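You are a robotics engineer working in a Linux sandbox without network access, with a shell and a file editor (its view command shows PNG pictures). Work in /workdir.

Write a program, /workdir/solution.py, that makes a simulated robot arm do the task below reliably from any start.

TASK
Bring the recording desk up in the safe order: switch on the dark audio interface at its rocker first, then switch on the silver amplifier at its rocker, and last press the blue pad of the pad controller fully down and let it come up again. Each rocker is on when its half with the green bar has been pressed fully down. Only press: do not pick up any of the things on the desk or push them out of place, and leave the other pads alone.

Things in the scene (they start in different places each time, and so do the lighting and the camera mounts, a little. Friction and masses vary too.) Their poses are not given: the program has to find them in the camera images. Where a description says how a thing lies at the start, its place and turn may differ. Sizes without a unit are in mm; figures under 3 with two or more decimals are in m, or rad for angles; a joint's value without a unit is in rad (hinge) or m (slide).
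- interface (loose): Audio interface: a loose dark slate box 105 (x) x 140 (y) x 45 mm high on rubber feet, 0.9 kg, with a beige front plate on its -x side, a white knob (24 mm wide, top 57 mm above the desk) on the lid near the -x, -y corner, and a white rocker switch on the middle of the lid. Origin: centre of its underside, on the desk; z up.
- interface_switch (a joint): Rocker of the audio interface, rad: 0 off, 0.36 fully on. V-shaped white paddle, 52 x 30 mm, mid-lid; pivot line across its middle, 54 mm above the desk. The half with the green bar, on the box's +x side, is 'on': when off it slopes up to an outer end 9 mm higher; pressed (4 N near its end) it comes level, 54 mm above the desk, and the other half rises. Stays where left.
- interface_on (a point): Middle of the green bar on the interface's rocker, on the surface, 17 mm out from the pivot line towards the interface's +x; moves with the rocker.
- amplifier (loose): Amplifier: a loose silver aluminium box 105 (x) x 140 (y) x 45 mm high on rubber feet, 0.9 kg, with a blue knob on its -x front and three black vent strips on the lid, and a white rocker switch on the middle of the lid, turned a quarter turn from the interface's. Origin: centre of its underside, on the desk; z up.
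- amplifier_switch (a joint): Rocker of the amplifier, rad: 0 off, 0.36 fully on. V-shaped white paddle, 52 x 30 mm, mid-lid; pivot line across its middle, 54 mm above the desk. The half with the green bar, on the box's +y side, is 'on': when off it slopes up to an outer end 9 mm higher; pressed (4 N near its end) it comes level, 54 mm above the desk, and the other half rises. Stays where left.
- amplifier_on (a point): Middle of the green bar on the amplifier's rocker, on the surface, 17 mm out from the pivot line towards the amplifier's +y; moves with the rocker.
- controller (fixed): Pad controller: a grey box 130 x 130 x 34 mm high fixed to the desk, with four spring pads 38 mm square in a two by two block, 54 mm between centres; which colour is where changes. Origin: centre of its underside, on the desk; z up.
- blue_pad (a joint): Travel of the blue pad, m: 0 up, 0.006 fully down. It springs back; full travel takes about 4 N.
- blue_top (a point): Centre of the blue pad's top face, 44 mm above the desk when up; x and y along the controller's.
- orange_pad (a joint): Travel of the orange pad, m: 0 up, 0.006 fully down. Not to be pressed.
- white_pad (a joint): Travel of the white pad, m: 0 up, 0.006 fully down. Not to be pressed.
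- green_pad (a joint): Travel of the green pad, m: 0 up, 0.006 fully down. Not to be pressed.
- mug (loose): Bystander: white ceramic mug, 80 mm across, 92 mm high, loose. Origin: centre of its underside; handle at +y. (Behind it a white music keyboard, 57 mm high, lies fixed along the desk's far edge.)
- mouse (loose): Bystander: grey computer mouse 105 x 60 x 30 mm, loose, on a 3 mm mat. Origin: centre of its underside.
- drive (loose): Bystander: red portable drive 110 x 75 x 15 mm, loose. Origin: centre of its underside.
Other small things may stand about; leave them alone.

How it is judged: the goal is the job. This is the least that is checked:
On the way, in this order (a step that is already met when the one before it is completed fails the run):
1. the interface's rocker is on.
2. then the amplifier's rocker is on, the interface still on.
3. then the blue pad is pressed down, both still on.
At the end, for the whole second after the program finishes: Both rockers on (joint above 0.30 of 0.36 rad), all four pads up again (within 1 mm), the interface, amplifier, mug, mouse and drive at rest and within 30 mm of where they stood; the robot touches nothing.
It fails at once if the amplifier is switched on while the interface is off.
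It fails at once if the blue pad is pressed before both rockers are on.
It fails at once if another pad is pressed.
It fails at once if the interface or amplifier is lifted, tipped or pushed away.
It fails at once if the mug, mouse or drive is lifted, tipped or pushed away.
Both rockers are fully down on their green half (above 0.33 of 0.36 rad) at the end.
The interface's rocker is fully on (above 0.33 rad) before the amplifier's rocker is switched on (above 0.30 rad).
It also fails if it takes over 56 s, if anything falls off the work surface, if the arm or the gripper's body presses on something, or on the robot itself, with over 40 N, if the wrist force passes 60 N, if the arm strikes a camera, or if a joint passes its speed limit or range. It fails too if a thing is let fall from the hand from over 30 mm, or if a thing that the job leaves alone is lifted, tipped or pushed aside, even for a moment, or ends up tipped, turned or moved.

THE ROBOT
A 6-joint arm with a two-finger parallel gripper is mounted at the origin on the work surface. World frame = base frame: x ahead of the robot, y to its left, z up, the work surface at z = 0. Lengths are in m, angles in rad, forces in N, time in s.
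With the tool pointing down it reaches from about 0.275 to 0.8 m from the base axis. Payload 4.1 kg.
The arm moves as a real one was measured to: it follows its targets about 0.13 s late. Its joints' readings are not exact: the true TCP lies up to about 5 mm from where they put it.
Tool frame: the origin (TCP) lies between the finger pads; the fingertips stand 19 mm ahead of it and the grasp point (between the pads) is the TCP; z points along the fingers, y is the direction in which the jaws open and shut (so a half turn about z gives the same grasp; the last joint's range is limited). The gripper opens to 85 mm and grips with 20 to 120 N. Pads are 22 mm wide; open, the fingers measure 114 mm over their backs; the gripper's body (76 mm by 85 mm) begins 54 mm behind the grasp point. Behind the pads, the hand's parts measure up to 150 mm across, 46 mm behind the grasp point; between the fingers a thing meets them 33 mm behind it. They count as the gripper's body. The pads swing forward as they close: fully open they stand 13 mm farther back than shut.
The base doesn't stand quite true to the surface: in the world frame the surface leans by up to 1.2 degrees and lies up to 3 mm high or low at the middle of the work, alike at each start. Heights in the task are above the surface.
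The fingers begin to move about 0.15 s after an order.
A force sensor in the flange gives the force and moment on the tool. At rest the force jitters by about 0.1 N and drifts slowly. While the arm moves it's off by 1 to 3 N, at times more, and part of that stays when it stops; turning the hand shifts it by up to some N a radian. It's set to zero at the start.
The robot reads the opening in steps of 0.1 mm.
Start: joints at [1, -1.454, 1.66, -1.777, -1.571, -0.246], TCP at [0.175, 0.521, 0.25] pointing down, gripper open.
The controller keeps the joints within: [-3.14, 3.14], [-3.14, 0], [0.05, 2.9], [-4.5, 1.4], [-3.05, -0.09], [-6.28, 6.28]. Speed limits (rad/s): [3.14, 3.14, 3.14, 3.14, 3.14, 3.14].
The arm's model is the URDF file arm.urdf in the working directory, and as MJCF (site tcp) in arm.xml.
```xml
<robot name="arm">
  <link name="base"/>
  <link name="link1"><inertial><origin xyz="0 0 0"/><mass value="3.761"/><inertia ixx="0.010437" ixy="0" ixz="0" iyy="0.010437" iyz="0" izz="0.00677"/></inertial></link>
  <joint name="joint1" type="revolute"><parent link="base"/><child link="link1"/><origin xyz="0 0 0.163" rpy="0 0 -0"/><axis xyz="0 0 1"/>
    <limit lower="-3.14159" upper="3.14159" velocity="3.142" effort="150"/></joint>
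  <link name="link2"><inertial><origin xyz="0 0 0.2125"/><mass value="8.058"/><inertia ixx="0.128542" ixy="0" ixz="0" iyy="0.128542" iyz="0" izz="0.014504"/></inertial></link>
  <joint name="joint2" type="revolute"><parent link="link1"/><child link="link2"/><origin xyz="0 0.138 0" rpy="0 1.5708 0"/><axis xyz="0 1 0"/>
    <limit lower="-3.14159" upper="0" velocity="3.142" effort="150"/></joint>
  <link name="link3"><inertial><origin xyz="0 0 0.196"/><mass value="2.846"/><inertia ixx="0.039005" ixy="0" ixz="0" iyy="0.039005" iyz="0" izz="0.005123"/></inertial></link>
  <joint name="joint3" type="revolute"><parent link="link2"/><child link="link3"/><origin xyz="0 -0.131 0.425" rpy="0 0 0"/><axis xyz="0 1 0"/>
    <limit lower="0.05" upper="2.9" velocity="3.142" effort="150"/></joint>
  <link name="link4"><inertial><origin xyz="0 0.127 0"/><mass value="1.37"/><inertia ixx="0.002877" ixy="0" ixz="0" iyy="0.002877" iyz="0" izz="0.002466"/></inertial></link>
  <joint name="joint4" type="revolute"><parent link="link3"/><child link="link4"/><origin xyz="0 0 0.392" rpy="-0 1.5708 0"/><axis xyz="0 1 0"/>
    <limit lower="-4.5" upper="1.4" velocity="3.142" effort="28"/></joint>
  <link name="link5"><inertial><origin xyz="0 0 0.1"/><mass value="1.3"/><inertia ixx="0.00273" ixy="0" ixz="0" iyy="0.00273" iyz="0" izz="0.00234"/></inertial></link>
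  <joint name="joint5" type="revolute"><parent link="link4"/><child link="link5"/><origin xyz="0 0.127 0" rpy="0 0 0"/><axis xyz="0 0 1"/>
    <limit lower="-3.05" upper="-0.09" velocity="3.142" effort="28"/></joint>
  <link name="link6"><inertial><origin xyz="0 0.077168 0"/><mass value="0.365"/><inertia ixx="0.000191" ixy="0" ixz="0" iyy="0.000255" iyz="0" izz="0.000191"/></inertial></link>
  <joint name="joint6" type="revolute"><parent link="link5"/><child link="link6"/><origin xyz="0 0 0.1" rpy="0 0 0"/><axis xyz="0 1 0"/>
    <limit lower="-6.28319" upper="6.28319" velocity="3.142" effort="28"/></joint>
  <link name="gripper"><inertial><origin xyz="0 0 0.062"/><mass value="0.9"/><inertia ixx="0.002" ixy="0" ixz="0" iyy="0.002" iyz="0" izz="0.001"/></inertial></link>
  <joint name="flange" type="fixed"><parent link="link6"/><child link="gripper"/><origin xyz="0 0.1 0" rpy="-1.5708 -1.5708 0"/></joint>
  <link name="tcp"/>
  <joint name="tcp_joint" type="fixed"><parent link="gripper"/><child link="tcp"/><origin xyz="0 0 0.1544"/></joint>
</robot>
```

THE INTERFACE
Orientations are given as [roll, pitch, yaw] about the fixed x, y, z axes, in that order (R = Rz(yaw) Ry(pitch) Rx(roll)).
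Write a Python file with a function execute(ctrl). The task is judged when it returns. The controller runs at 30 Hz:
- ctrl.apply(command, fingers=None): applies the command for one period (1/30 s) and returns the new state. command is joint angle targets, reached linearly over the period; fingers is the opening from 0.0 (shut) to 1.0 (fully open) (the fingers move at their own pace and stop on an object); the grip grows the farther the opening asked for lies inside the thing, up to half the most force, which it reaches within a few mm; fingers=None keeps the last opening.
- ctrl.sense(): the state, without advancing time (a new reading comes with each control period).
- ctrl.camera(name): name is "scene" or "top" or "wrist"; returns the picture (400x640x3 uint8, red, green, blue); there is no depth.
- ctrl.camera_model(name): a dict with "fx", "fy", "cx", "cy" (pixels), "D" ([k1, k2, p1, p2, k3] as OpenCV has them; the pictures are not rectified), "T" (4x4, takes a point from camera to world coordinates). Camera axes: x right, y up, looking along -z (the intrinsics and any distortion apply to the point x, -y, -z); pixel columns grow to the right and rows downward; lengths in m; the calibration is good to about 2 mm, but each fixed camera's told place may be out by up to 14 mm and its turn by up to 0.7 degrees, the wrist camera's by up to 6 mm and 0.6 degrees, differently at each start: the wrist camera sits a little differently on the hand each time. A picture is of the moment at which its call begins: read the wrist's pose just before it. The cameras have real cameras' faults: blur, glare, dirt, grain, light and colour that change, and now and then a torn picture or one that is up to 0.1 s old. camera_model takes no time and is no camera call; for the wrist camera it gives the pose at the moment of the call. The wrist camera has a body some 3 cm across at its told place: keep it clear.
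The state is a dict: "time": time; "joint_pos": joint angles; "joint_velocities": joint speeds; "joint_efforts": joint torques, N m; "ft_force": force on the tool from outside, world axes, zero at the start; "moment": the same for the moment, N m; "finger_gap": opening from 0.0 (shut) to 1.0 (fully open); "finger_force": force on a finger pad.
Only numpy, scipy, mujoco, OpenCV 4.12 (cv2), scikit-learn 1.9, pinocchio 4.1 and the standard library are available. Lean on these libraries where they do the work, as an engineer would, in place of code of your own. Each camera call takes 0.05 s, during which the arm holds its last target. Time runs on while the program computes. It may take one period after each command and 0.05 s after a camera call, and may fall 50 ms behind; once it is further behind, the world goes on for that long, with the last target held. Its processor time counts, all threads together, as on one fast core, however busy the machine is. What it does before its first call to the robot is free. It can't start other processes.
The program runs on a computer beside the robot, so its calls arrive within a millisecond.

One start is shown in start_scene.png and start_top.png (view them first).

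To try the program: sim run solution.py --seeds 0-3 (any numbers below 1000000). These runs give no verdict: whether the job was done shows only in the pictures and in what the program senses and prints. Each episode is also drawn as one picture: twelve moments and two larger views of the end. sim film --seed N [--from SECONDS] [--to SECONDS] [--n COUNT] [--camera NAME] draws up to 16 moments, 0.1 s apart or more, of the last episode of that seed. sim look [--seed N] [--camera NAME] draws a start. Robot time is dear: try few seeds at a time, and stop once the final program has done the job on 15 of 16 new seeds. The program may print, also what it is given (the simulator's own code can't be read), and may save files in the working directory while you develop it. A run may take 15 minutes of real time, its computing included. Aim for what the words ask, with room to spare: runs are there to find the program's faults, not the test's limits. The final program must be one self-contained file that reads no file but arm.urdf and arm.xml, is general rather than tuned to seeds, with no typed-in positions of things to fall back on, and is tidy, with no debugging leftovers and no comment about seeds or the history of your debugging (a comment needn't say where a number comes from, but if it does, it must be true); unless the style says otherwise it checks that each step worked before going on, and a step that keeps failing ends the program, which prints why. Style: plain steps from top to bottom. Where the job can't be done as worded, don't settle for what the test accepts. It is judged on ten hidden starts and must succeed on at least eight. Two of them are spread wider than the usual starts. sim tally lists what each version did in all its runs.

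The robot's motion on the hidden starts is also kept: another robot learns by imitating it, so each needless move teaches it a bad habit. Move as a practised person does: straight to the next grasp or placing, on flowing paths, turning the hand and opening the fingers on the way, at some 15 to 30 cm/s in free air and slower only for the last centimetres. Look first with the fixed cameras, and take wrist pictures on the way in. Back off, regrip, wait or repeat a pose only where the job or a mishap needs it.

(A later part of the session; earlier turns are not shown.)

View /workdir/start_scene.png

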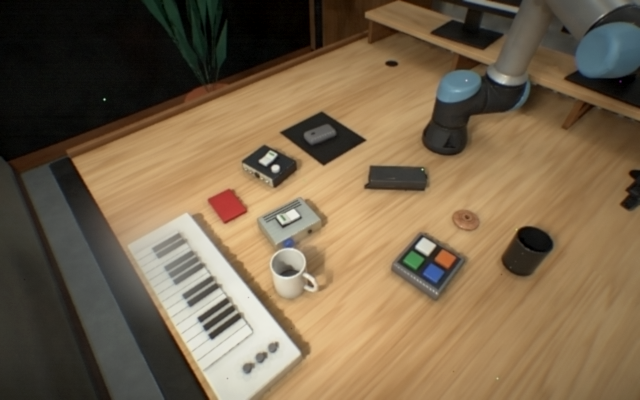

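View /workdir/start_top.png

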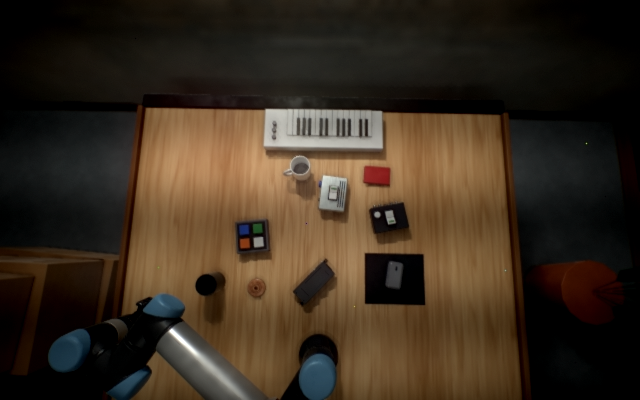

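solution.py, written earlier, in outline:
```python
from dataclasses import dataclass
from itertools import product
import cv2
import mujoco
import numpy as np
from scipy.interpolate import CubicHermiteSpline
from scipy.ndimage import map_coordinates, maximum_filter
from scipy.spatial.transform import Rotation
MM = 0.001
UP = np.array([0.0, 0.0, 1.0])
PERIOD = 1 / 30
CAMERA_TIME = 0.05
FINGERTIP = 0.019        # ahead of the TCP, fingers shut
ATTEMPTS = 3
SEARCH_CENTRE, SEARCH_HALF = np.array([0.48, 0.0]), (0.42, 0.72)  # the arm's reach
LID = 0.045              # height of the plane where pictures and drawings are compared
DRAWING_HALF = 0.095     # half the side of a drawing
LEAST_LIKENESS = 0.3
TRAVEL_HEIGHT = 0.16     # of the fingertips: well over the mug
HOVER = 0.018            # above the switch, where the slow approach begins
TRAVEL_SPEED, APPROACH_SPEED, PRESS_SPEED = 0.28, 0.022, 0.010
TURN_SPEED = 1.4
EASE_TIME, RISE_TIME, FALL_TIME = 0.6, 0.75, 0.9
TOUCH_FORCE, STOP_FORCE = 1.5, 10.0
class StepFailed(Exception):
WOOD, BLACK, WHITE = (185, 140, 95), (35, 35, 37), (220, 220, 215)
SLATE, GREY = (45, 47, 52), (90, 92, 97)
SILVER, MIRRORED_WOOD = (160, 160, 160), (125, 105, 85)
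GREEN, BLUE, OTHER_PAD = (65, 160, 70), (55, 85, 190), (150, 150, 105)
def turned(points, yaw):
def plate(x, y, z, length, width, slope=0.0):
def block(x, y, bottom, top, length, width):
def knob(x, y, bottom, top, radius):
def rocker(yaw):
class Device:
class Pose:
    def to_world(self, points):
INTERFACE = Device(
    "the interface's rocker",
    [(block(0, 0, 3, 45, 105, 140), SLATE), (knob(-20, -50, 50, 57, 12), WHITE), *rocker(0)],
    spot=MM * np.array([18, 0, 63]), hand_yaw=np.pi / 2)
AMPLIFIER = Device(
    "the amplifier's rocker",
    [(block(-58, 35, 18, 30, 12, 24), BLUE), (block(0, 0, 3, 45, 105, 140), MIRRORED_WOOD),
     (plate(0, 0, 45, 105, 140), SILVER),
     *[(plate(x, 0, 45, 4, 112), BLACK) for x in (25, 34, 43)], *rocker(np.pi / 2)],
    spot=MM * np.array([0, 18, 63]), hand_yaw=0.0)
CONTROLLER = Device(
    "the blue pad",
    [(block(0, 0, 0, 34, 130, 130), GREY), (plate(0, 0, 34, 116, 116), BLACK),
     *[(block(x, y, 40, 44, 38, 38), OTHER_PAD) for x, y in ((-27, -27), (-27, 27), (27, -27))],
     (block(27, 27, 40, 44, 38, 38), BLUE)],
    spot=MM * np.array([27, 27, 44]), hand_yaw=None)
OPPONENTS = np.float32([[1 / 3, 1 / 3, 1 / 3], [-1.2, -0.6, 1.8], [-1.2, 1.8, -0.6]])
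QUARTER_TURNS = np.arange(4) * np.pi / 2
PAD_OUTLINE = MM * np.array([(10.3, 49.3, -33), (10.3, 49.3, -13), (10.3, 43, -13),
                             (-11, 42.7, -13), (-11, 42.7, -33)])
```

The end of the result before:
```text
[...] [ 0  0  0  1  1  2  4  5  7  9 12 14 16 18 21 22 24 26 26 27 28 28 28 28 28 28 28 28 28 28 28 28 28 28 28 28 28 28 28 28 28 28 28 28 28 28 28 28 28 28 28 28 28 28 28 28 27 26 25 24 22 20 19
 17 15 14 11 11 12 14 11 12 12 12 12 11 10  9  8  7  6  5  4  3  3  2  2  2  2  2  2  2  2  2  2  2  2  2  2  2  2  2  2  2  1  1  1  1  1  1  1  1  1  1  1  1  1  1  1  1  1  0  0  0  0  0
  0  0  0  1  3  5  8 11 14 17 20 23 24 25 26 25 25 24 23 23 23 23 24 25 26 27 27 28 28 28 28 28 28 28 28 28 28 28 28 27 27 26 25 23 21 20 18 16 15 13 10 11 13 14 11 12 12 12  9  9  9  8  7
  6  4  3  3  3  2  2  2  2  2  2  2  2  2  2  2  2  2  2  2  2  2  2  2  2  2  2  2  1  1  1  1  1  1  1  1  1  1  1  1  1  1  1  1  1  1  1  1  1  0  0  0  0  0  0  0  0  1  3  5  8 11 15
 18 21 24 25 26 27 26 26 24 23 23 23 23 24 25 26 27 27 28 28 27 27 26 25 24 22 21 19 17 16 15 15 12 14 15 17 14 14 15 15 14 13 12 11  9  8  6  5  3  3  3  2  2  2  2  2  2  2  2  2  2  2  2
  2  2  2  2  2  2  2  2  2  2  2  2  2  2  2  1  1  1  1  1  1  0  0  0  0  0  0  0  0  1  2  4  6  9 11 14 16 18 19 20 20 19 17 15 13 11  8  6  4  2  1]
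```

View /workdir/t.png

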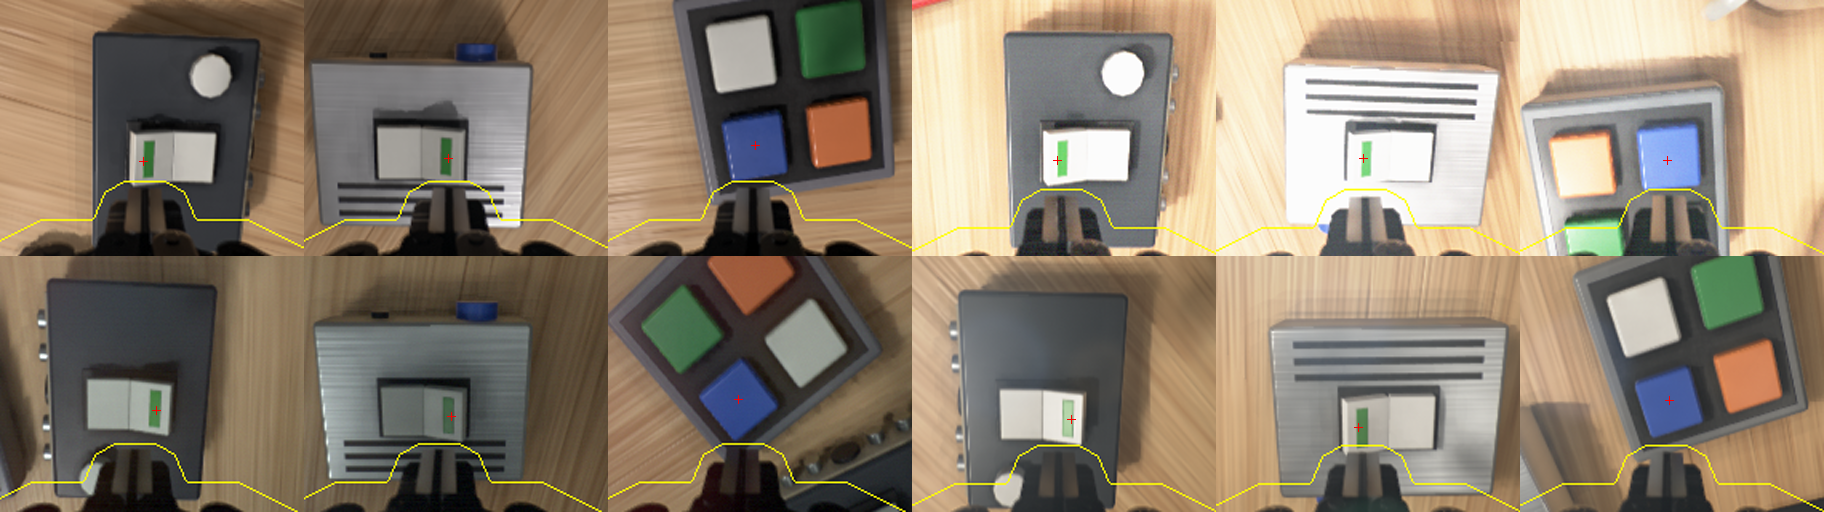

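```bash
cd /workdir; cat > t3.py <<'E'
from solution import *
import pickle,glob
np.set_printoptions(precision=2,suppress=True,linewidth=190)
DV={d.switch:d for d in(INTERFACE,AMPLIFIER,CONTROLLER)};ims=[]
for f in sorted(glob.glob('data/r_*.pkl')):
    L=pickle.load(open(f,'rb'));A=np.array(L['log']);i,j,_=L['press'][2];print((A[i:j,10]-np.median(A[i:i+8,10])).round(1))
    for n,m,im,eye,vis,g,p,dt in L['cu']:
        v=View(m,im);v.eye=eye;v.visible=np.float32(vis);p=Pose(**p);d=DV[n]
        print('  ',n[4:9],np.array([match(v,d,Pose(**g),.045,.003,turns=[t])[0].score for t in QUARTER_TURNS]),round(p.score,2))
        if f.endswith('2238.pkl'):ims.append(np.vstack([v.plan(p.xy,DRAWING_HALF,.0015)[0],drawing(d,p,eye,.0015)]))
cv2.imwrite('t.png',cv2.resize(np.clip(np.hstack(ims)*70+128,0,255).astype('u1'),None,fx=2.3,fy=2.3)[...,::-1])
log,pics=pickle.load(open('data/p1.pkl','rb'))
for k,(d,g) in enumerate(zip(DV.values(),[(.61,-.25,1.57),(.462,.1,-.35),(.57,.29,-1.67)])):
  for t,m,(tip,R),im in pics[6*k:6*k+6]:
    v=View(m,im);v.eye=v.eye+R@np.array([1.3,-4,4.5])*MM;cv2.fillPoly(v.visible,[np.int32(v.pixels(tip+.011*R[:,0])+np.vstack([HAND_OUTLINE,HAND_OUTLINE[::-1]*(-1,1)]))],0)
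    p=match_close_up(v,d,Pose(np.array(g[:2]),g[2]));print(t,p.to_world(d.spot)*1e3,p.z,round(p.score,2))
E
python3 t3.py
```

View /workdir/t.png

View /workdir/pics/film_6_2.png

```text
[-0.7 -0.3  0.1  0.2 -0.2 -0.1  0.1  0.1 -0.5 -0.5 -0.7  0.2 -0.1 -0.1  0.2  0.5  0.4  0.6  1.   1.4  1.9  1.9  2.6  2.8  3.   3.   3.4  3.7  3.9  8.8 13.1 16.7 17.5 14.4 12. ]
   inter [0.63 0.22 0.55 0.25] 0.65
   inter [0.63 0.25 0.52 0.27] 0.62
   ampli [0.67 0.16 0.37 0.16] 0.72
   ampli [0.61 0.17 0.38 0.17] 0.67
   blue  [0.64 0.38 0.47 0.48] 0.68
   blue  [0.68 0.4  0.51 0.52] 0.7
[-0.9 -1.  -0.3  0.2 -0.   0.   0.2  0.2  0.2  0.2 -0.2  0.2 -0.4  0.2  0.2  0.2  1.3  1.6  1.8  2.3  2.8  2.6  3.5  3.3  3.3  3.5  3.8  3.3  4.   6.4 11.1 14.4 15.  12.1 10.5]
   inter [0.65 0.27 0.57 0.28] 0.64
   inter [0.64 0.28 0.55 0.27] 0.62
   ampli [0.53 0.16 0.4  0.14] 0.59
   ampli [0.45 0.19 0.3  0.15] 0.61
   blue  [0.42 0.2  0.26 0.3 ] 0.42
   blue  [0.39 0.19 0.26 0.28] 0.38
[ 0.1 -0.6 -0.2  0.1 -0.2 -0.   0.1  0.   0.5  0.2  0.1  0.2  0.1  0.   0.   0.2  0.1  0.2  0.  -0.1 -0.4  0.5  0.9  1.1  1.9  1.9  1.8  2.1  2.8  3.1  3.2  3.8  6.7 13.6 19.3 21.  18.5
 16.7]
   inter [0.62 0.28 0.55 0.28] 0.61
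   inter [0.63 0.29 0.57 0.31] 0.62
   ampli [0.64 0.18 0.41 0.19] 0.75
   ampli [0.63 0.19 0.4  0.18] 0.71
   blue  [0.66 0.5  0.35 0.46] 0.69
   blue  [0.67 0.51 0.35 0.47] 0.68
[ 0.   0.  -0.2 -0.2  0.2 -0.1 -0.   0.5  0.4  0.8  0.6  0.9  0.8  0.6  0.3  0.8  0.8  0.9  0.3  0.1  0.3 -0.   0.1  0.5  0.1  1.5  1.5  2.1  2.6  2.9  2.9  3.3  3.3  3.7  3.9  3.8  6.7
 12.7 17.3 18.7 16.3 13.9]
   inter [0.6  0.22 0.52 0.21] 0.63
   inter [0.53 0.26 0.47 0.24] 0.57
   ampli [0.54 0.2  0.34 0.16] 0.66
   ampli [0.6  0.23 0.38 0.19] 0.65
   ampli [0.6  0.23 0.41 0.19] 0.66
   blue  [0.73 0.41 0.5  0.52] 0.77
   blue  [0.63 0.36 0.43 0.44] 0.74
inthi [ 613.01 -229.     63.  ] 0.0 0.66
intmid [ 613.01 -229.     63.  ] 0.0 0.64
intback [ 613.01 -229.5    63.  ] 0.0 0.72
intlow [ 613.8  -229.02   63.  ] 0.0 0.56
intlowafter [ 613.8  -229.02   63.  ] 0.0 0.55
intafter [ 613.01 -229.5    63.  ] 0.0 0.7
amphi [469.67 125.91  57.  ] -0.006 0.65
ampmid [469.67 125.91  57.  ] -0.006 0.62
ampback [471.17 123.91  57.  ] -0.006 0.7
amplow [469.67 124.41  57.  ] -0.006 0.56
amplowafter [469.67 124.41  57.  ] -0.006 0.54
ampafter [471.17 125.41  57.  ] -0.006 0.67
padhi [596.69 269.46  44.  ] 0.0 0.43
padmid [596.96 268.54  44.  ] 0.0 0.37
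padback [598.69 267.46  44.  ] 0.0 0.49
padlow [594.19 269.46  44.  ] 0.0 0.3
padlowafter [594.19 269.46  44.  ] 0.0 0.3
padafter [598.69 267.46  44.  ] 0.0 0.51
```

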